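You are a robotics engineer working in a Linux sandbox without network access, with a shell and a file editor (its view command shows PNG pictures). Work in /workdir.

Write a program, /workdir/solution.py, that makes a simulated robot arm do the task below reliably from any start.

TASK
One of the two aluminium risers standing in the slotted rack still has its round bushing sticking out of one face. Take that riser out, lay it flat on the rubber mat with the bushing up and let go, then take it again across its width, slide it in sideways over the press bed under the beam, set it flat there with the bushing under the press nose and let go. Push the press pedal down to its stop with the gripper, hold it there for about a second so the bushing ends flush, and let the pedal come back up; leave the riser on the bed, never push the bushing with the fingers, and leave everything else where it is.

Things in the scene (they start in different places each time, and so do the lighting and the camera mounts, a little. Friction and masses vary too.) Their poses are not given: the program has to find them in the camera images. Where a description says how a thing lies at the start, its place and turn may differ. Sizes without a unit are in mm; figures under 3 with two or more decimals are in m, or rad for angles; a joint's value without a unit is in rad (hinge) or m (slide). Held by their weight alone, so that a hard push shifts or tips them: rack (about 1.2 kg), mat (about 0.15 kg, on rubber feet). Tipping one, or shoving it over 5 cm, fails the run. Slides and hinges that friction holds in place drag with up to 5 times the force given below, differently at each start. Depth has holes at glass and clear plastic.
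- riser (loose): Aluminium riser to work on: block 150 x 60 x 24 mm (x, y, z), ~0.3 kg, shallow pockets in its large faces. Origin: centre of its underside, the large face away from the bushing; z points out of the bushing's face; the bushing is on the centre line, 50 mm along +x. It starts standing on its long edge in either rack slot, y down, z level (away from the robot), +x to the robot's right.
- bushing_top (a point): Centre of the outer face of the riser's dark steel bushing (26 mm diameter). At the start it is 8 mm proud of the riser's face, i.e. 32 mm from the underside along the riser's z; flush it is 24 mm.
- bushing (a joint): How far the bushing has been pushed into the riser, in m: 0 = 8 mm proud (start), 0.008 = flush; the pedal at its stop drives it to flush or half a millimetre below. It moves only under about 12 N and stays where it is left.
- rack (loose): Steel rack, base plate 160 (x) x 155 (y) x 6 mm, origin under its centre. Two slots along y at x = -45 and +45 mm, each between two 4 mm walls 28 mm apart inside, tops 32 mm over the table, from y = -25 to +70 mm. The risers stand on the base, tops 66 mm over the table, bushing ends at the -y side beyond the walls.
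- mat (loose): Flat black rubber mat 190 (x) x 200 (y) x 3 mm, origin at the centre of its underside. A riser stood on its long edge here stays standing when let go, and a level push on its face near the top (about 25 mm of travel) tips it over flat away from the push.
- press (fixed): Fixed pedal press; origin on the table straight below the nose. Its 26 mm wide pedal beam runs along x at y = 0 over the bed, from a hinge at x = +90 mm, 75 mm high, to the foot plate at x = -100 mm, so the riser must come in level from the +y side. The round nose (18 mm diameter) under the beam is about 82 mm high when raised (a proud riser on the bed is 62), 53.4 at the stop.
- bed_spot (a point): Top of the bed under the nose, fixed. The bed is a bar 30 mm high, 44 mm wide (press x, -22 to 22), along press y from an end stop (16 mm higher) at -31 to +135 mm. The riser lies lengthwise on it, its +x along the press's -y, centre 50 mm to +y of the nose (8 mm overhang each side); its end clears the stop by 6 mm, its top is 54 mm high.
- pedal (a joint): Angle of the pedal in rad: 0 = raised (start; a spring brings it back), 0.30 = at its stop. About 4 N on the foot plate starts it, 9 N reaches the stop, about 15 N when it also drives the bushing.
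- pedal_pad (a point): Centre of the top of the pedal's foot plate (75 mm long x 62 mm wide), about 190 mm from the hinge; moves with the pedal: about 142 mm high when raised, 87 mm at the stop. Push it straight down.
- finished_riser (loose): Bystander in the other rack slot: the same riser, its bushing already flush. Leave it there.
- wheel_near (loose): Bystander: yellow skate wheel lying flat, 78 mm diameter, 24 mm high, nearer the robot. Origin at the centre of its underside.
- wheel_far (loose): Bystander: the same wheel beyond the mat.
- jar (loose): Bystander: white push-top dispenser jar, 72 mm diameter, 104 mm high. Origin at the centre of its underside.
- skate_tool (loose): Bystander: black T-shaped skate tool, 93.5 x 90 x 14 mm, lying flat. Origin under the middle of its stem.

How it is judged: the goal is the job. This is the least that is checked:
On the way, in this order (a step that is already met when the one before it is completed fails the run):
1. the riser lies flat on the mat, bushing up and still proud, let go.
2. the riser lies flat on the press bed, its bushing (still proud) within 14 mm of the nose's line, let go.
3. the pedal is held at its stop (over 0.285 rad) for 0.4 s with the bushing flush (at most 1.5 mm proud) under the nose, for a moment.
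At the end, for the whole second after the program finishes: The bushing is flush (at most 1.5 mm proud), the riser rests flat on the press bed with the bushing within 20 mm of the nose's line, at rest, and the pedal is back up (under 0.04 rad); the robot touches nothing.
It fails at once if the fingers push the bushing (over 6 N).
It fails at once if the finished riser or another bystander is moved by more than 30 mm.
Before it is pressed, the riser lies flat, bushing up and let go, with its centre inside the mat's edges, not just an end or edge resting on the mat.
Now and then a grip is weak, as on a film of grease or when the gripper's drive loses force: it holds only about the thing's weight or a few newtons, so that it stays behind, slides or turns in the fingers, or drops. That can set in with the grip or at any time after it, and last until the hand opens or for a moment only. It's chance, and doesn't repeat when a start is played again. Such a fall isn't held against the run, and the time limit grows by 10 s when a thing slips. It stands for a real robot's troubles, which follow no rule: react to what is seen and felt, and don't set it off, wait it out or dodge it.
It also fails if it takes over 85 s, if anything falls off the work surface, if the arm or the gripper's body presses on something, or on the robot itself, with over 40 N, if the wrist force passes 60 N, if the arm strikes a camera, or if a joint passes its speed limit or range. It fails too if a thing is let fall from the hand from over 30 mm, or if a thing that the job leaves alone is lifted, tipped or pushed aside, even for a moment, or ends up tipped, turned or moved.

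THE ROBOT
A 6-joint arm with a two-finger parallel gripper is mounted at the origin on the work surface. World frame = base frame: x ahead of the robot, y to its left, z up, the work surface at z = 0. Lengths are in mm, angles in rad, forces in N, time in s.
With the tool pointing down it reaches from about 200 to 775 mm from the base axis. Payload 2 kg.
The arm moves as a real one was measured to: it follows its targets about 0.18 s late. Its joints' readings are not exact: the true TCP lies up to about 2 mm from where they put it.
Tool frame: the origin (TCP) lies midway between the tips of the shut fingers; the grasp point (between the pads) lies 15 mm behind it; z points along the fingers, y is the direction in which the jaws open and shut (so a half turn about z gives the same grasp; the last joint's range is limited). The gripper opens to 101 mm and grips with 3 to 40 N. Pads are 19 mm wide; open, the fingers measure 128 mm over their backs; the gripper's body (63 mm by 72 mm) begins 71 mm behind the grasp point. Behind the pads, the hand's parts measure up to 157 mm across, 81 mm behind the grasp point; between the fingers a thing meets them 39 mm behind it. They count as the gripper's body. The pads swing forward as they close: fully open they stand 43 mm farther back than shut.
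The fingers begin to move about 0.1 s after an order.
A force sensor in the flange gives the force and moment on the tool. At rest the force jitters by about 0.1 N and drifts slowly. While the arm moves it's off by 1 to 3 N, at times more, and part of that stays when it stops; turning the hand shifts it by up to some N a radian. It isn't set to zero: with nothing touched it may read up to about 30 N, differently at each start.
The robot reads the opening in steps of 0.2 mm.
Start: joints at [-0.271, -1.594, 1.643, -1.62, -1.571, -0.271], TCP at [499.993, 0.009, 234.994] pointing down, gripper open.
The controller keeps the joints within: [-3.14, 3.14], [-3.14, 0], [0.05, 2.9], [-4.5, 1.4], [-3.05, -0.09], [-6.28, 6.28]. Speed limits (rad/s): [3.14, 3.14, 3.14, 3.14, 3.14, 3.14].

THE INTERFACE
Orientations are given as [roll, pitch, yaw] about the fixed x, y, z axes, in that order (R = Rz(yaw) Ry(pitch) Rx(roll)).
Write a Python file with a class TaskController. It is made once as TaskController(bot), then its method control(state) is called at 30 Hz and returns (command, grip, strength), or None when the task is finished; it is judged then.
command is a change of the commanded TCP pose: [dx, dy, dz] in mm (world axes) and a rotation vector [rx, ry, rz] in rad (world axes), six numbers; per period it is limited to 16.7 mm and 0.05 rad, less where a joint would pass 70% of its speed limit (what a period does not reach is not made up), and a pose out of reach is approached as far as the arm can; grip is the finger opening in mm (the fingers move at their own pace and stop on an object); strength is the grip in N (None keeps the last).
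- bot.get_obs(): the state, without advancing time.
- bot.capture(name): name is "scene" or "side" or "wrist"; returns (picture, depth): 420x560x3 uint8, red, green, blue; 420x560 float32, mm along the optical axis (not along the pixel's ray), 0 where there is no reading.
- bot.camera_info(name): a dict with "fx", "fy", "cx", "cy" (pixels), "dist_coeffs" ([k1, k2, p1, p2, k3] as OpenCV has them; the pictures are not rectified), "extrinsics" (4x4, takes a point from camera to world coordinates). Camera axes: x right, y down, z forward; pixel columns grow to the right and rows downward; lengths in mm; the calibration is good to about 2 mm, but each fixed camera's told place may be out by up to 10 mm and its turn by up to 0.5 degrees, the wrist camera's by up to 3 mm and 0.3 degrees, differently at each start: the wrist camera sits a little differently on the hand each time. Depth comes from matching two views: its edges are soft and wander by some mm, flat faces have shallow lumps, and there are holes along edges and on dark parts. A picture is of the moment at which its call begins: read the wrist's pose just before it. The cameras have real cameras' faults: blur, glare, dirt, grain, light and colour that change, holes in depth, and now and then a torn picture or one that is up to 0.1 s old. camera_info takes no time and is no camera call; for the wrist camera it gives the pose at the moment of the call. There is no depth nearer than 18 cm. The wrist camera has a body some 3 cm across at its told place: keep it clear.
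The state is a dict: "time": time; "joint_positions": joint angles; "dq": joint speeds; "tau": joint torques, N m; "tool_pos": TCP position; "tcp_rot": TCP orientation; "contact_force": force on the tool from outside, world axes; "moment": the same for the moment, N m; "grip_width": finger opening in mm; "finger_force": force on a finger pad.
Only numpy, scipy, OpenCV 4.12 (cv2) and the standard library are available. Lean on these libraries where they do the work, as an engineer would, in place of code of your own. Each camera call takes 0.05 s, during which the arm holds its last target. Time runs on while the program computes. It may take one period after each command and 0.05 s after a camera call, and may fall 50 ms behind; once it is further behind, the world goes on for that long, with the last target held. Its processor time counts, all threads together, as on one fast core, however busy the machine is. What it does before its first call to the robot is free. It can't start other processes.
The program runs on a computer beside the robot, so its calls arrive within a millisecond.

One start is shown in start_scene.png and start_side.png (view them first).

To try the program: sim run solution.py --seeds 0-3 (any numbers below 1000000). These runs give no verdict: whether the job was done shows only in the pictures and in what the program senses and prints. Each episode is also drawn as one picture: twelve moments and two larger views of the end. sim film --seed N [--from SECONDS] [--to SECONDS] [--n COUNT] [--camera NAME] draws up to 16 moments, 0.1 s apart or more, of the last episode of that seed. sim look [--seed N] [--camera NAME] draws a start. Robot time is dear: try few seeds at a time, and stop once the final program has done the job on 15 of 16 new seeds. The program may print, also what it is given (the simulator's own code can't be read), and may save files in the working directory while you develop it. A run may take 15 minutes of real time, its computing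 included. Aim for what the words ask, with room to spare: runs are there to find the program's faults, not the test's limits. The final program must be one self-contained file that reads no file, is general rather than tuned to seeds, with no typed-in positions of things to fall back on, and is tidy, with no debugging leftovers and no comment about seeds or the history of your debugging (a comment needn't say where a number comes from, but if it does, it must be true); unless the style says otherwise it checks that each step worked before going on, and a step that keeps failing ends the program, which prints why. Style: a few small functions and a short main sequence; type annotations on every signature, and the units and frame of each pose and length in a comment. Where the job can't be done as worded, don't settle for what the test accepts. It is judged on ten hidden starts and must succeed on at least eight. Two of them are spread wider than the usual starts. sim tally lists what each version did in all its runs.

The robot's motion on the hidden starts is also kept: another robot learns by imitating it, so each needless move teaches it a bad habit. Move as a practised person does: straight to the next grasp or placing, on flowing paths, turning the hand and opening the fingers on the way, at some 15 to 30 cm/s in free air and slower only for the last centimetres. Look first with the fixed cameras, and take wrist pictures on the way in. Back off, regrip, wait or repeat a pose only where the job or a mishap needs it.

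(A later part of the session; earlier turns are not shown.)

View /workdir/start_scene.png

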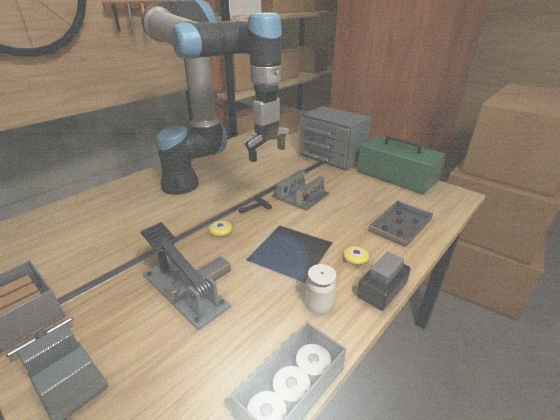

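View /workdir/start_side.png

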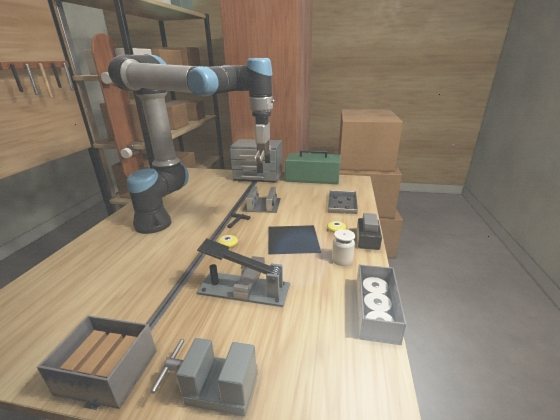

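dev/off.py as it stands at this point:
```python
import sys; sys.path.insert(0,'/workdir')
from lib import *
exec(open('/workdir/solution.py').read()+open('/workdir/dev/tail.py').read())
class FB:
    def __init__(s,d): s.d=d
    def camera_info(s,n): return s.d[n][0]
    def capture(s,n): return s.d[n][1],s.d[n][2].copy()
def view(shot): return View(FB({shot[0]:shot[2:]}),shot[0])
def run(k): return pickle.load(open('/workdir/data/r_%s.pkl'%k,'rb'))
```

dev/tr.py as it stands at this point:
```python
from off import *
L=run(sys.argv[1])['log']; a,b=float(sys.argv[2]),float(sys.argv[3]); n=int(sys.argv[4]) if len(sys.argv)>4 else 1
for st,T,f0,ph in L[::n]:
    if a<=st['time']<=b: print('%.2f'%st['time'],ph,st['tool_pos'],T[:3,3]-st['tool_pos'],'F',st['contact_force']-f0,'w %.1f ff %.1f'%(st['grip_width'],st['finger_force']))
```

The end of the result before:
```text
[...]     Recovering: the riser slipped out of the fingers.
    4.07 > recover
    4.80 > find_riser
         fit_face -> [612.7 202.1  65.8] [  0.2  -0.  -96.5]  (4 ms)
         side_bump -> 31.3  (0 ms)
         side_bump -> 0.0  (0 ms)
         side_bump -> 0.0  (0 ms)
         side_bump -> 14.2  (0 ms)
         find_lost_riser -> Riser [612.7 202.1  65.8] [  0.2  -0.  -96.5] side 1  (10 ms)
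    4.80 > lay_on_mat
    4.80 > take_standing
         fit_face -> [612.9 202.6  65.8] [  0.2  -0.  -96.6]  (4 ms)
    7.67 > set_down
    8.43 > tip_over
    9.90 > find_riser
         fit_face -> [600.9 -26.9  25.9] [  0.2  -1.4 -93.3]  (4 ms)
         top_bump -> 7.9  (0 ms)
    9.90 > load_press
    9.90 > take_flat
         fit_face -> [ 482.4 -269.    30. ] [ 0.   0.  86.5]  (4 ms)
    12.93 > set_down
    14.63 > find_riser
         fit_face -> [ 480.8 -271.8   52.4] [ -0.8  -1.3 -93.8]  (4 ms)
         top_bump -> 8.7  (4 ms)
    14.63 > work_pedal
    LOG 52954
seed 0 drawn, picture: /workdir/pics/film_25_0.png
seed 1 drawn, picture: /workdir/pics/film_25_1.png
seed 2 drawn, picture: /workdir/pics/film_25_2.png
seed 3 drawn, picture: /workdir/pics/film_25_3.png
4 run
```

```bash
cd /workdir; cat > dev/v6.py <<'E'
from off import *
rows=[]
for k,idx in (('60743',(5,7,8)),('4903',(5,7,8)),('14002',(6,7,8))):
    S=run(k)['shots']; V=[view(S[i]) for i in idx]
    rows.append(np.hstack([v.picture[30:330] for v in V])); rows.append(np.hstack([cm(np.nan_to_num(v.points[...,2]),*( (15,40) if i==5 else (20,70)),np.isfinite(v.points[...,2]))[30:330] for v,i in zip(V,idx)]))
save('a.png',np.vstack(rows))
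E
python3 dev/v6.py; python3 dev/tr.py 60743 11.5 20 2;  python3 dev/tr.py 14002 13 16 2; python3 dev/tr.py 52954 15.3 18.3 2
```

View /workdir/pics/a.png

```text
11.55 take_flat [ 514.9 -286.    35.5] [-13.3 -23.    0.2] F [-0.2  0.6  0.1] w 59.5 ff 23.3
11.62 take_flat [ 509.9 -294.6   35.4] [-13.3 -22.9   0.2] F [-0.6 -0.3  1. ] w 59.5 ff 23.3
11.68 take_flat [ 504.9 -303.3   35.4] [-12.4 -21.2   0.2] F [ 0.3 -0.9  1.7] w 59.5 ff 23.3
11.75 take_flat [ 500.  -311.5   35.4] [-10.2 -17.6   0.3] F [ 0.  -1.2  0.3] w 59.5 ff 23.3
11.82 set_down [ 495.8 -318.7   35.3] [ -7.5 -13.   -0.7] F [-1.  -0.3  0.2] w 59.5 ff 23.3
11.88 set_down [ 492.6 -324.2   35.2] [-4.3 -7.5 -4. ] F [-0.2 -0.7 -0.1] w 59.5 ff 23.3
11.95 set_down [ 490.5 -327.8   34. ] [-2.1 -3.7 -4.1] F [ 1.3 -0.1 -0.3] w 59.5 ff 23.3
12.02 set_down [ 489.3 -329.6   32.2] [-0.9 -1.9 -3. ] F [-0.3 -0.5 -1. ] w 59.5 ff 23.3
12.08 set_down [ 488.7 -330.4   30.8] [-0.3 -1.1 -2.1] F [ 0.2  0.8 -0.2] w 59.5 ff 23.3
12.15 set_down [ 488.5 -330.9   29.8] [-0.1 -0.6 -1.7] F [0.7 0.9 1. ] w 59.5 ff 23.4
12.22 set_down [ 488.4 -331.2   29.1] [-0.  -0.3 -1.7] F [0.  1.5 3.6] w 59.5 ff 23.6
12.28 set_down [ 488.4 -331.5   28.6] [-0.  -0.1 -1.7] F [-0.1  2.1  4.9] w 59.5 ff 23.7
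12.35 set_down [ 488.5 -331.5   28. ] [-0.1  0.  -1.8] F [0.2 2.4 5.5] w 59.5 ff 23.7
12.42 set_down [ 488.5 -331.8   27.8] [-0.1  0.2  0. ] F [-1.9  3.9 14.4] w 59.5 ff 24.5
12.48 set_down [ 488.6 -331.9   27.8] [-0.1  0.3 -0. ] F [-1.1  2.9 12.2] w 59.5 ff 24.3
12.55 set_down [ 488.5 -331.7   27.7] [-0.1  0.1  0.1] F [-0.2  1.5  3.7] w 62.6 ff 0.0
12.62 set_down [ 488.5 -331.6   27.6] [0.2 0.3 1.3] F [-0.  -0.1  0.3] w 70.9 ff 0.0
12.68 set_down [ 488.5 -331.5   27.9] [1.4 1.7 6.2] F [-0.2 -0.6 -0.5] w 77.8 ff 0.0
12.75 set_down [ 488.8 -331.    29.4] [ 3.2  3.9 14. ] F [-0.9 -0.6 -0.2] w 77.9 ff 0.0
12.82 set_down [ 489.6 -329.7   33.5] [ 5.4  6.7 23.5] F [-0.4 -1.2 -1.6] w 77.9 ff 0.0
12.88 set_down [ 491.3 -327.6   41. ] [ 7.5  9.4 32.8] F [-1.  -0.2 -0.9] w 77.9 ff 0.0
12.95 set_down [ 494.  -324.4   52.1] [ 8.6 11.2 38.6] F [ 0.2 -1.8  0.2] w 77.9 ff 0.0
13.02 set_down [ 497.3 -320.6   65.8] [ 9.  12.1 41.3] F [ 1.  -2.3 -1.5] w 77.9 ff 0.0
13.08 set_down [ 501.  -316.3   81.1] [ 8.5 12.  40.1] F [1.8 0.6 0.8] w 77.9 ff 0.0
13.15 set_down [ 504.5 -311.9   96.4] [ 7.5 11.  36.2] F [ 1.5 -0.2 -0.1] w 77.9 ff 0.0
13.22 set_down [ 507.8 -307.8  110.7] [ 6.3  9.5 31. ] F [-0.2 -0.2  0.9] w 77.9 ff 0.0
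13.28 set_down [ 510.5 -304.1  123.2] [ 5.   7.7 25. ] F [-0.3 -0.1 -0.8] w 77.9 ff 0.0
13.40 work_pedal [ 513.9 -299.4  139.2] [-0.3  4.  14.3] F [-0.1  0.5  0.2] w 77.9 ff 0.0
13.47 work_pedal [ 514.3 -297.6  144.9] [-6.8  2.3 13. ] F [-0.4  0.3  0. ] w 75.0 ff 0.0
13.53 work_pedal [ 512.7 -296.5  149.9] [-15.4   0.1  11.2] F [ 0.8  1.7 -1.4] w 66.7 ff 0.0
13.60 work_pedal [ 508.  -296.1  154.3] [-25.1  -2.4   8.7] F [ 1.3  0.3 -1. ] w 58.2 ff 0.0
13.67 work_pedal [ 499.7 -296.8  157.9] [-34.4  -4.7   5.7] F [1.7 0.7 0.5] w 49.8 ff 0.0
13.73 work_pedal [ 487.7 -298.5  160.4] [-40.1  -5.9   3.8] F [0.1 0.4 0.6] w 41.3 ff 0.0
13.80 work_pedal [ 472.8 -301.   162.1] [-41.2  -6.2   2.6] F [-0.5 -2.3  1.5] w 32.8 ff 0.0
13.87 work_pedal [ 456.8 -303.8  163.3] [-38.6  -5.7   1.9] F [-1.8  0.2 -0.1] w 24.3 ff 0.0
13.93 work_pedal [ 441.4 -306.4  164.1] [-33.9  -4.8   1.4] F [-1.8 -1.1 -0.4] w 15.8 ff 0.0
14.00 work_pedal [ 427.5 -308.7  164.7] [-28.1  -4.    0.2] F [0.1 1.  1. ] w 7.4 ff 0.0
14.07 work_pedal [ 415.9 -310.6  165. ] [-21.7  -3.   -4.1] F [0.3 0.9 0.7] w 0.3 ff 0.0
14.13 work_pedal [ 406.7 -312.1  164.1] [-14.6  -1.8  -9.6] F [-0.4 -0.  -0.6] w 0.0 ff 0.0
14.20 work_pedal [ 400.1 -313.1  161.2] [ -8.8  -0.9 -11.4] F [-0.3  0.  -0.7] w -0.0 ff 0.0
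14.27 work_pedal [ 396.  -313.6  157.1] [ -5.   -0.4 -11.3] F [-0.  -1.1 -1.2] w -0.0 ff 0.0
14.33 work_pedal [ 393.5 -313.9  152.8] [ -2.6  -0.1 -11. ] F [ 0.5 -0.3 -0.5] w -0.0 ff 0.0
14.40 work_pedal [ 392.2 -314.   148.6] [ -2.5   0.9 -10.8] F [ 1.3 -1.5 -0.8] w -0.0 ff 0.0
14.47 work_pedal [ 391.3 -313.8  144.5] [ -2.6   1.5 -10.7] F [0.8 0.4 4.1] w 0.0 ff 2.7
14.53 work_pedal [ 390.4 -313.3  140.6] [ -2.7   1.8 -10.8] F [0.2 2.7 4. ] w 0.0 ff 1.6
14.60 work_pedal [ 389.4 -312.6  136.5] [ -2.6   1.7 -10.7] F [-0.2  3.4  4.2] w 0.0 ff 2.1
14.67 work_pedal [ 388.4 -311.8  132.5] [ -2.5   1.6 -10.7] F [-0.1  4.   4.7] w 0.0 ff 2.3
14.73 work_pedal [ 387.5 -311.1  128.6] [ -2.4   1.5 -10.8] F [-0.5  3.4  5.1] w 0.0 ff 2.4
14.80 work_pedal [ 386.7 -310.5  124.6] [ -2.2   1.4 -10.8] F [0.1 3.5 5.7] w 0.0 ff 2.6
14.87 work_pedal [ 385.9 -309.9  120.6] [ -2.1   1.3 -10.8] F [-0.2  3.1  4.5] w 0.0 ff 2.7
14.93 work_pedal [ 385.2 -309.3  116.6] [ -1.9   1.2 -10.8] F [0.6 3.7 5.1] w 0.0 ff 2.9
15.00 work_pedal [ 384.6 -308.8  112.6] [ -1.8   1.  -10.8] F [-0.   3.5  5.3] w 0.0 ff 3.0
15.07 work_pedal [ 384.  -308.4  108.7] [ -1.5   0.8 -10. ] F [0.3 3.7 6.6] w 0.0 ff 3.2
15.13 work_pedal [ 383.5 -308.   104.9] [-1.3  0.6 -8.6] F [-0.9  4.3  8.9] w 0.0 ff 5.1
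15.20 work_pedal [ 383.2 -307.7  101.8] [-1.1  0.5 -7.3] F [ 0.3  4.5 12. ] w 0.0 ff 6.0
15.27 work_pedal [ 382.9 -307.5   99.1] [-0.9  0.4 -6. ] F [ 0.3  4.8 11.5] w 0.0 ff 6.1
15.33 work_pedal [ 382.7 -307.3   96.9] [-0.8  0.3 -4.8] F [ 0.1  5.1 11.2] w 0.0 ff 6.2
15.40 work_pedal [ 382.6 -307.3   95.2] [-0.7  0.2 -3.9] F [ 0.5  4.3 11.6] w 0.0 ff 6.2
15.47 work_pedal [ 382.5 -307.2   93.8] [-0.7  0.2 -3.1] F [ 0.3  4.6 11.4] w 0.0 ff 6.2
15.53 work_pedal [ 382.4 -307.1   92.8] [-0.6  0.1 -2.5] F [ 0.2  4.1 11.4] w 0.0 ff 6.2
15.60 work_pedal [ 382.4 -307.1   92.1] [-0.6  0.1 -2.2] F [ 1.   3.9 11.8] w 0.0 ff 6.3
15.67 work_pedal [ 382.3 -307.    91.5] [-0.6  0.1 -2. ] F [ 1.6  4.6 11.3] w 0.0 ff 6.3
15.73 work_pedal [ 382.3 -307.    91. ] [-0.6  0.1 -1.9] F [ 1.8  5.  11.9] w 0.0 ff 6.3
15.80 work_pedal [ 382.3 -307.    90.5] [-0.5  0.1 -1.8] F [ 1.1  5.2 11.6] w 0.0 ff 6.3
15.87 work_pedal [ 382.2 -307.    90.1] [-0.5  0.1 -1.8] F [ 0.8  5.3 11.8] w 0.0 ff 6.3
15.93 work_pedal [ 382.2 -307.    89.7] [-0.5  0.1 -1.8] F [ 0.8  5.5 11.8] w 0.0 ff 6.4
16.00 work_pedal [ 382.2 -306.9   89.3] [-0.5  0.1 -1.8] F [ 0.6  5.4 12.2] w 0.0 ff 6.4
16.07 work_pedal [ 382.2 -306.9   88.9] [-0.5  0.1 -1.8] F [ 0.8  5.1 11.9] w 0.0 ff 6.4
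16.13 work_pedal [ 382.1 -306.9   88.5] [-0.5  0.1 -1.8] F [ 0.4  5.4 12. ] w 0.0 ff 6.4
16.20 work_pedal [ 382.1 -306.9   88.1] [-0.5  0.1 -1.8] F [ 0.6  5.  11.8] w 0.0 ff 6.4
16.27 work_pedal [ 382.1 -306.9   87.7] [-0.5  0.1 -1.8] F [ 0.5  4.9 12.5] w 0.0 ff 6.5
16.33 work_pedal [ 382.1 -306.9   87.3] [-0.5  0.1 -1.8] F [ 0.1  5.2 12.7] w 0.0 ff 6.5
16.40 work_pedal [ 382.1 -306.8   86.9] [-0.5  0.1 -1.8] F [-0.3  4.8 12.5] w 0.0 ff 6.5
16.47 work_pedal [ 382.  -306.8   86.5] [-0.5  0.  -1.8] F [ 0.2  5.1 12.5] w 0.0 ff 6.6
16.53 work_pedal [ 382.  -306.8   86.1] [-0.5  0.  -1.8] F [ 0.2  5.5 13.1] w 0.0 ff 6.9
16.60 work_pedal [ 382.1 -306.8   85.9] [-0.6  0.1 -2. ] F [-1.1  7.7 20.6] w 0.2 ff 10.6
16.67 work_pedal [ 382.1 -306.9   85.7] [-0.6  0.2 -2.2] F [-2.7  9.9 26.5] w 0.2 ff 13.7
16.73 work_pedal [ 382.2 -307.    85.6] [-0.   0.   0.1] F [-4.2 12.  32.6] w 0.2 ff 16.7
16.80 work_pedal [ 382.2 -306.9   85.8] [-0.1 -0.1 -0.1] F [-3.6 10.4 25.7] w 0.2 ff 13.3
16.87 work_pedal [ 382.2 -306.8   85.9] [-0.1 -0.1 -0.2] F [-2.3  7.6 16.8] w 0.2 ff 8.9
16.93 work_pedal [ 382.2 -306.8   86. ] [-0.1 -0.1 -0.3] F [-1.7  6.  12.7] w 0.2 ff 6.8
17.00 work_pedal [ 382.2 -306.8   86.1] [-0.1 -0.1 -0.4] F [-1.7  5.3 10.9] w 0.2 ff 5.9
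17.07 work_pedal [ 382.2 -306.8   86.1] [-0.1 -0.1 -0.4] F [-1.5  4.9  9.9] w 0.2 ff 5.4
17.13 work_pedal [ 382.2 -306.8   86.1] [-0.1 -0.1 -0.4] F [-1.4  4.8  9.7] w 0.2 ff 5.2
17.20 work_pedal [ 382.2 -306.8   86.1] [-0.1 -0.1 -0.4] F [-1.4  4.6  9.4] w 0.2 ff 5.1
17.27 work_pedal [ 382.2 -306.8   86.1] [-0.1 -0.1 -0.4] F [-1.4  4.8  9.1] w 0.2 ff 5.1
17.33 work_pedal [ 382.2 -306.8   86.1] [-0.1 -0.1 -0.4] F [-1.5  4.7  9.1] w 0.2 ff 5.0
17.40 work_pedal [ 382.2 -306.8   86.1] [-0.1 -0.1 -0.4] F [-1.6  4.6  9.3] w 0.2 ff 5.0
17.47 work_pedal [ 382.2 -306.8   86.1] [-0.1 -0.1 -0.4] F [-1.4  4.4  9.2] w 0.2 ff 5.0
17.53 work_pedal [ 382.2 -306.8   86.1] [-0.1 -0.1 -0.4] F [-1.4  4.6  8.9] w 0.2 ff 5.0
17.60 work_pedal [ 382.2 -306.8   86.1] [-0.1 -0.1 -0.4] F [-1.5  4.4  9. ] w 0.2 ff 5.0
17.67 work_pedal [ 382.2 -306.8   86.1] [-0.1 -0.1 -0.4] F [-1.5  4.5  9.2] w 0.2 ff 5.0
17.73 work_pedal [ 382.2 -306.8   86.1] [-0.1 -0.1 -0.4] F [-1.4  4.7  8.9] w 0.2 ff 5.0
17.80 work_pedal [ 382.2 -306.8   86.1] [-0.1 -0.1 -0.4] F [-1.5  4.8  9.1] w 0.2 ff 5.0
17.87 work_pedal [ 382.2 -306.8   86.1] [-0.7  0.  -0.2] F [-1.5  4.5  9.2] w 0.2 ff 5.0
17.93 work_pedal [ 382.1 -306.8   86.2] [-0.2 -0.2  5.1] F [-0.3  3.9  7.1] w 0.2 ff 4.0
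18.00 work_pedal [ 382.1 -306.8   87.5] [ 0.2 -0.6  9.1] F [0.5 3.6 6. ] w 0.0 ff 3.7
18.07 work_pedal [ 382.2 -306.9   90.6] [ 0.6 -0.9 11.4] F [1.1 4.3 5.8] w 0.0 ff 3.5
18.13 work_pedal [ 382.6 -307.1   94.7] [ 0.9 -1.2 12.6] F [0.6 3.7 4.7] w 0.0 ff 3.3
18.20 work_pedal [ 383.  -307.5   99.4] [ 1.3 -1.4 13.2] F [0.1 2.5 3.8] w 0.0 ff 3.1
18.27 work_pedal [ 383.5 -307.9  104.4] [ 1.7 -1.7 13.5] F [0.8 3.6 4.1] w 0.0 ff 2.9
18.33 work_pedal [ 384.2 -308.4  109.6] [ 2.  -2.  13.7] F [1.  3.4 4.9] w 0.0 ff 2.7
18.40 work_pedal [ 385.  -309.1  114.8] [ 2.4 -2.2 13.8] F [0.5 4.2 4.3] w 0.0 ff 2.5
18.47 work_pedal [ 385.9 -309.8  120.1] [ 2.8 -2.5 13.9] F [0.4 4.1 3.4] w 0.0 ff 2.3
18.53 work_pedal [ 387.  -310.7  125.4] [ 3.2 -2.8 13.9] F [-0.7  3.7  4.7] w 0.0 ff 2.1
18.60 work_pedal [ 388.2 -311.7  130.7] [ 2.8 -2.4 13.9] F [-1.4  3.5  2.7] w 0.0 ff 1.9
18.67 work_pedal [ 389.4 -312.7  136.1] [ 1.6 -1.4 13.9] F [0.4 1.9 1.2] w 0.0 ff 1.6
18.73 work_pedal [ 390.4 -313.5  141.5] [ 0.6 -0.6 13.8] F [ 3.7 -0.8  0.4] w -0.0 ff 1.3
18.80 work_pedal [ 390.8 -313.9  146.7] [ 0.2 -0.1 13.9] F [ 0.8  0.8 -0.9] w -0.0 ff 0.0
18.87 work_pedal [ 390.8 -314.   151.9] [ 0.2 -0.1 14.1] F [ 0.7  0.4 -1.9] w -0.0 ff 0.0
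18.93 work_pedal [ 390.9 -314.   157.2] [ 0.1 -0.  11.4] F [ 1.3  0.6 -2.1] w -0.0 ff 0.0
19.00 work_pedal [ 391.  -314.2  162.1] [-0.   0.1  6.5] F [ 0.2 -1.  -1.2] w -0.0 ff 0.0
19.07 work_pedal [ 391.1 -314.2  165.3] [-0.1  0.1  3.4] F [ 0.3 -0.5 -1.3] w -0.0 ff 0.0
19.13 work_pedal [ 391.  -314.2  167. ] [-0.1  0.1  1.7] F [ 0.8 -0.  -1.2] w -0.0 ff 0.0
19.20 work_pedal [ 391.  -314.1  167.8] [-0.   0.   0.8] F [ 0.4  0.5 -1.1] w -0.0 ff 0.0
13.06 work_pedal [ 422.2 -177.7  164.3] [-16.6 -19.   -1. ] F [-0.9 -0.8 -1.3] w 3.2 ff 0.0
13.12 work_pedal [ 415.4 -185.7  164.2] [-12.1 -13.7  -6.5] F [ 0.  -0.7  0.4] w 0.0 ff 0.0
13.19 work_pedal [ 410.3 -191.9  162.5] [ -7.6  -8.3 -10.8] F [-1.1 -1.3  0.1] w -0.0 ff 0.0
13.26 work_pedal [ 406.9 -195.9  158.9] [ -4.5  -4.8 -11.1] F [ 0.8 -0.3 -1.4] w -0.0 ff 0.0
13.32 work_pedal [ 404.7 -198.2  154.7] [ -2.4  -2.5 -10.9] F [ 0.6 -0.5 -1.5] w -0.0 ff 0.0
13.39 work_pedal [ 403.6 -199.4  150.5] [ -2.   -1.2 -10.8] F [-0.5 -0.5 -1.2] w -0.0 ff 0.0
13.46 work_pedal [ 402.8 -200.1  146.4] [ -2.7  -0.7 -10.6] F [ 0.1 -1.3 -0.5] w -0.0 ff 0.0
13.53 work_pedal [ 401.9 -200.4  142.4] [ -3.1  -0.4 -10.6] F [-0.7  0.6  2.4] w 0.0 ff 1.8
13.59 work_pedal [ 400.8 -200.6  138.5] [ -3.1  -0.3 -10.7] F [-2.9  0.1  3.4] w 0.0 ff 2.2
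13.66 work_pedal [ 399.5 -200.7  134.4] [ -3.   -0.3 -10.7] F [-2.2  1.3  4.6] w 0.0 ff 2.2
13.72 work_pedal [ 398.3 -200.7  130.4] [ -2.8  -0.2 -10.7] F [-3.4  1.9  3.7] w 0.0 ff 2.4
13.79 work_pedal [ 397.2 -200.8  126.4] [ -2.6  -0.2 -10.7] F [-2.5  1.7  4.2] w 0.0 ff 2.5
13.86 work_pedal [ 396.2 -200.8  122.5] [ -2.4  -0.2 -10.7] F [-3.1  2.4  3.9] w 0.0 ff 2.7
13.93 work_pedal [ 395.2 -200.9  118.5] [ -2.2  -0.2 -10.7] F [-3.3  2.3  4.7] w 0.0 ff 2.9
13.99 work_pedal [ 394.4 -200.9  114.5] [ -2.   -0.2 -10.7] F [-2.1  1.9  5.7] w 0.0 ff 3.0
14.06 work_pedal [ 393.6 -201.   110.5] [ -1.7  -0.2 -10.4] F [-2.7  2.3  6. ] w 0.0 ff 3.2
14.12 work_pedal [ 392.9 -201.   106.6] [-1.4 -0.2 -9.2] F [-2.7  2.4  5.9] w 0.0 ff 3.3
14.19 work_pedal [ 392.4 -201.1  103.1] [-1.1 -0.1 -7.8] F [-2.4  3.6 12.8] w 0.0 ff 6.2
14.26 work_pedal [ 392.  -201.1  100.2] [-0.9 -0.1 -6.5] F [-3.7  2.8 13.6] w 0.0 ff 6.8
14.32 work_pedal [ 391.9 -201.2   97.9] [-0.9 -0.  -5.3] F [-4.1  4.1 13.5] w -0.0 ff 7.2
14.39 work_pedal [ 391.7 -201.2   96. ] [-0.8  0.  -4.3] F [-4.   3.5 13.5] w -0.0 ff 7.2
14.46 work_pedal [ 391.5 -201.2   94.4] [-0.6  0.  -3.4] F [-3.9  4.3 12.6] w -0.0 ff 7.3
14.53 work_pedal [ 391.4 -201.2   93.3] [-0.5  0.  -2.8] F [-3.9  4.1 13.1] w -0.0 ff 7.3
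14.59 work_pedal [ 391.3 -201.2   92.4] [-0.5  0.  -2.3] F [-3.3  4.3 13.2] w -0.0 ff 7.3
14.66 work_pedal [ 391.2 -201.2   91.7] [-0.5  0.  -2. ] F [-3.3  4.1 13.4] w -0.0 ff 7.3
14.72 work_pedal [ 391.2 -201.3   91.2] [-0.4  0.  -1.9] F [-3.4  4.  13.7] w -0.0 ff 7.3
14.79 work_pedal [ 391.1 -201.3   90.7] [-0.4  0.  -1.8] F [-3.2  3.7 13.7] w -0.0 ff 7.3
14.86 work_pedal [ 391.1 -201.3   90.3] [-0.4  0.  -1.8] F [-3.5  4.1 13.9] w -0.0 ff 7.3
14.93 work_pedal [ 391.  -201.3   89.8] [-0.4  0.  -1.7] F [-4.   4.1 13.9] w -0.0 ff 7.4
14.99 work_pedal [ 391.  -201.3   89.4] [-0.4  0.  -1.7] F [-3.8  4.  14. ] w -0.0 ff 7.4
15.06 work_pedal [ 391.  -201.3   89. ] [-0.4  0.1 -1.7] F [-3.8  4.  13.7] w -0.0 ff 7.4
15.12 work_pedal [ 390.9 -201.3   88.6] [-0.4  0.  -1.7] F [-4.2  3.3 14.3] w -0.0 ff 7.5
15.19 work_pedal [ 390.9 -201.3   88.2] [-0.4  0.  -1.7] F [-4.1  3.4 13.8] w -0.0 ff 7.5
15.26 work_pedal [ 390.9 -201.3   87.8] [-0.4  0.1 -1.7] F [-3.9  3.9 13.5] w -0.0 ff 7.5
15.32 work_pedal [ 390.9 -201.3   87.5] [-0.4  0.1 -1.8] F [-4.9  4.7 17.7] w -0.0 ff 9.6
15.39 work_pedal [ 391.  -201.3   87.3] [-0.5  0.1 -2. ] F [-6.8  6.5 23.9] w 0.0 ff 12.5
15.46 work_pedal [ 391.  -201.4   87.1] [-0.6  0.1 -2.2] F [-8.6  8.2 29.8] w 0.0 ff 15.4
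15.53 work_pedal [ 391.1 -201.4   87. ] [-0.1  0.   0.1] F [-10.2   9.6  33.6] w 0.0 ff 17.5
15.59 work_pedal [ 391.1 -201.3   87.3] [-0.1 -0.1 -0.1] F [-8.9  7.6 24. ] w 0.0 ff 12.7
15.66 work_pedal [ 391.  -201.3   87.4] [-0.  -0.1 -0.3] F [-7.7  6.1 18.3] w 0.0 ff 9.9
15.72 work_pedal [ 391.  -201.2   87.5] [-0.  -0.1 -0.4] F [-7.1  5.2 15.6] w 0.0 ff 8.6
15.79 work_pedal [ 391.  -201.2   87.6] [-0.  -0.1 -0.4] F [-6.7  5.  14.3] w 0.0 ff 7.9
15.86 work_pedal [ 391.  -201.3   87.6] [-0.  -0.1 -0.5] F [-6.8  4.7 13.6] w 0.0 ff 7.6
15.93 work_pedal [ 391.  -201.3   87.6] [-0.  -0.1 -0.5] F [-6.7  4.7 13.1] w 0.0 ff 7.4
15.99 work_pedal [ 391.  -201.3   87.6] [-0.  -0.1 -0.5] F [-6.5  4.4 13.1] w 0.0 ff 7.3
15.35 work_pedal [ 418.5 -290.6  163.9] [-21.  -19.4   0.9] F [ 0.1  0.2 -1.1] w 7.4 ff 0.0
15.42 work_pedal [ 409.9 -298.8  164.4] [-16.3 -14.9  -3.5] F [ 0.4  0.2 -0.4] w 0.3 ff 0.0
15.48 work_pedal [ 403.2 -305.2  163.6] [-10.9  -9.7  -9.2] F [ 0.4 -0.7  0.7] w 0.0 ff 0.0
15.55 work_pedal [ 398.3 -309.8  160.9] [ -6.5  -5.6 -11.1] F [ 0.6 -0.7 -0.7] w -0.0 ff 0.0
15.62 work_pedal [ 395.3 -312.6  156.9] [ -3.7  -3.  -11.1] F [0.7 0.7 0.4] w -0.0 ff 0.0
15.68 work_pedal [ 393.5 -314.1  152.6] [ -1.9  -1.5 -10.8] F [ 1.   0.1 -0.4] w -0.0 ff 0.0
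15.75 work_pedal [ 392.5 -314.9  148.5] [ -2.4  -0.6 -10.7] F [ 0.7 -0.3 -0.1] w -0.0 ff 0.0
15.82 work_pedal [ 391.6 -315.3  144.4] [ -2.9  -0.2 -10.6] F [-0.4 -0.6 -0. ] w -0.0 ff 0.0
15.88 work_pedal [ 390.6 -315.4  140.5] [ -3.1   0.  -10.7] F [-1.9  2.   4.4] w 0.0 ff 2.1
15.95 work_pedal [ 389.4 -315.4  136.5] [ -3.    0.1 -10.7] F [-2.   2.6  5.5] w 0.0 ff 2.2
16.02 work_pedal [ 388.1 -315.3  132.5] [ -2.9   0.1 -10.7] F [-3.4  2.1  4.4] w 0.0 ff 2.3
16.08 work_pedal [ 387.  -315.2  128.5] [ -2.7   0.1 -10.7] F [-3.3  3.4  3.5] w 0.0 ff 2.5
16.15 work_pedal [ 385.9 -315.2  124.5] [ -2.5   0.  -10.7] F [-3.2  3.3  5.7] w 0.0 ff 2.6
16.22 work_pedal [ 384.9 -315.1  120.5] [ -2.3   0.  -10.7] F [-2.   3.4  7. ] w 0.0 ff 2.8
16.28 work_pedal [ 384.  -315.   116.5] [ -2.1   0.  -10.7] F [-2.1  3.1  7.2] w 0.0 ff 2.9
16.35 work_pedal [ 383.2 -315.   112.5] [ -1.9   0.  -10.7] F [-2.5  3.1  6.2] w 0.0 ff 3.1
16.42 work_pedal [ 382.5 -314.9  108.6] [-1.6 -0.  -9.9] F [-4.   3.2  7.5] w 0.0 ff 3.2
16.48 work_pedal [ 381.8 -314.9  104.8] [-1.2 -0.  -8.5] F [-2.3  3.7  6.8] w 0.0 ff 3.9
16.55 work_pedal [ 381.4 -314.9  101.6] [-1.  -0.  -7.2] F [-3.   5.5 11.9] w 0.0 ff 6.0
16.62 work_pedal [ 381.1 -314.9   99. ] [-0.8  0.  -5.9] F [-2.9  5.5 13.8] w 0.0 ff 5.5
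16.68 work_pedal [ 381.  -315.    96.9] [-0.8  0.1 -4.9] F [-2.7  5.3 13.9] w -0.0 ff 6.0
16.75 work_pedal [ 380.8 -315.    95.3] [-0.7  0.1 -4. ] F [-2.5  4.6 13.8] w -0.0 ff 6.0
16.82 work_pedal [ 380.7 -315.    93.9] [-0.6  0.1 -3.2] F [-2.8  4.9 13.8] w -0.0 ff 6.0
16.88 work_pedal [ 380.6 -315.    92.9] [-0.5  0.1 -2.6] F [-2.9  5.5 13.8] w -0.0 ff 6.1
16.95 work_pedal [ 380.5 -315.    92.1] [-0.5  0.1 -2.2] F [-3.1  6.  14.7] w -0.0 ff 6.1
17.02 work_pedal [ 380.4 -315.    91.5] [-0.5  0.1 -2. ] F [-2.5  5.8 14.8] w -0.0 ff 6.1
17.08 work_pedal [ 380.4 -315.    91. ] [-0.4  0.1 -1.9] F [-2.3  6.  15. ] w -0.0 ff 6.2
17.15 work_pedal [ 380.3 -315.    90.6] [-0.4  0.1 -1.9] F [-2.2  5.9 14.8] w -0.0 ff 6.2
17.22 work_pedal [ 380.3 -315.    90.2] [-0.4  0.1 -1.9] F [-2.1  6.  15.1] w -0.0 ff 6.2
17.28 work_pedal [ 380.3 -315.    89.7] [-0.4  0.1 -1.9] F [-2.1  5.6 14.5] w -0.0 ff 6.3
17.35 work_pedal [ 380.2 -315.    89.3] [-0.4  0.1 -1.8] F [-2.4  5.9 15.1] w -0.0 ff 6.3
17.42 work_pedal [ 380.2 -315.    88.9] [-0.4  0.1 -1.8] F [-2.9  5.9 15.2] w -0.0 ff 6.3
17.48 work_pedal [ 380.2 -315.    88.5] [-0.4  0.1 -1.8] F [-2.8  5.9 15. ] w -0.0 ff 6.4
17.55 work_pedal [ 380.1 -315.    88.1] [-0.4  0.1 -1.8] F [-2.9  5.9 14.8] w -0.0 ff 6.4
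17.62 work_pedal [ 380.1 -315.    87.7] [-0.4  0.1 -1.8] F [-2.8  6.1 15.2] w -0.0 ff 6.5
17.68 work_pedal [ 380.1 -315.    87.4] [-0.4  0.1 -1.9] F [-2.9  6.8 18.5] w -0.0 ff 7.7
17.75 work_pedal [ 380.2 -315.    87.2] [-0.5  0.1 -2.1] F [-4.4  8.7 23.7] w 0.0 ff 10.2
17.82 work_pedal [ 380.2 -315.1   87. ] [-0.5  0.2 -2.3] F [-5.8 10.9 28.9] w 0.0 ff 12.5
17.88 work_pedal [ 380.3 -315.1   86.9] [-0.1  0.   0.1] F [-6.8 12.2 31.8] w 0.0 ff 14.2
17.95 work_pedal [ 380.3 -315.    87.2] [-0.1 -0.1 -0.2] F [-6.  10.  22.8] w 0.0 ff 10.4
18.02 work_pedal [ 380.2 -315.    87.4] [-0.  -0.1 -0.3] F [-5.2  7.9 17.6] w 0.0 ff 8.2
18.08 work_pedal [ 380.2 -314.9   87.5] [-0.  -0.1 -0.4] F [-4.6  7.1 15. ] w -0.0 ff 7.2
18.15 work_pedal [ 380.2 -314.9   87.5] [-0.  -0.1 -0.5] F [-4.3  6.5 14.1] w -0.0 ff 6.7
18.22 work_pedal [ 380.2 -315.    87.5] [-0.  -0.1 -0.5] F [-3.8  5.9 13.3] w -0.0 ff 6.3
18.28 work_pedal [ 380.2 -315.    87.5] [-0.  -0.1 -0.5] F [-3.9  5.9 13. ] w -0.0 ff 6.2
```

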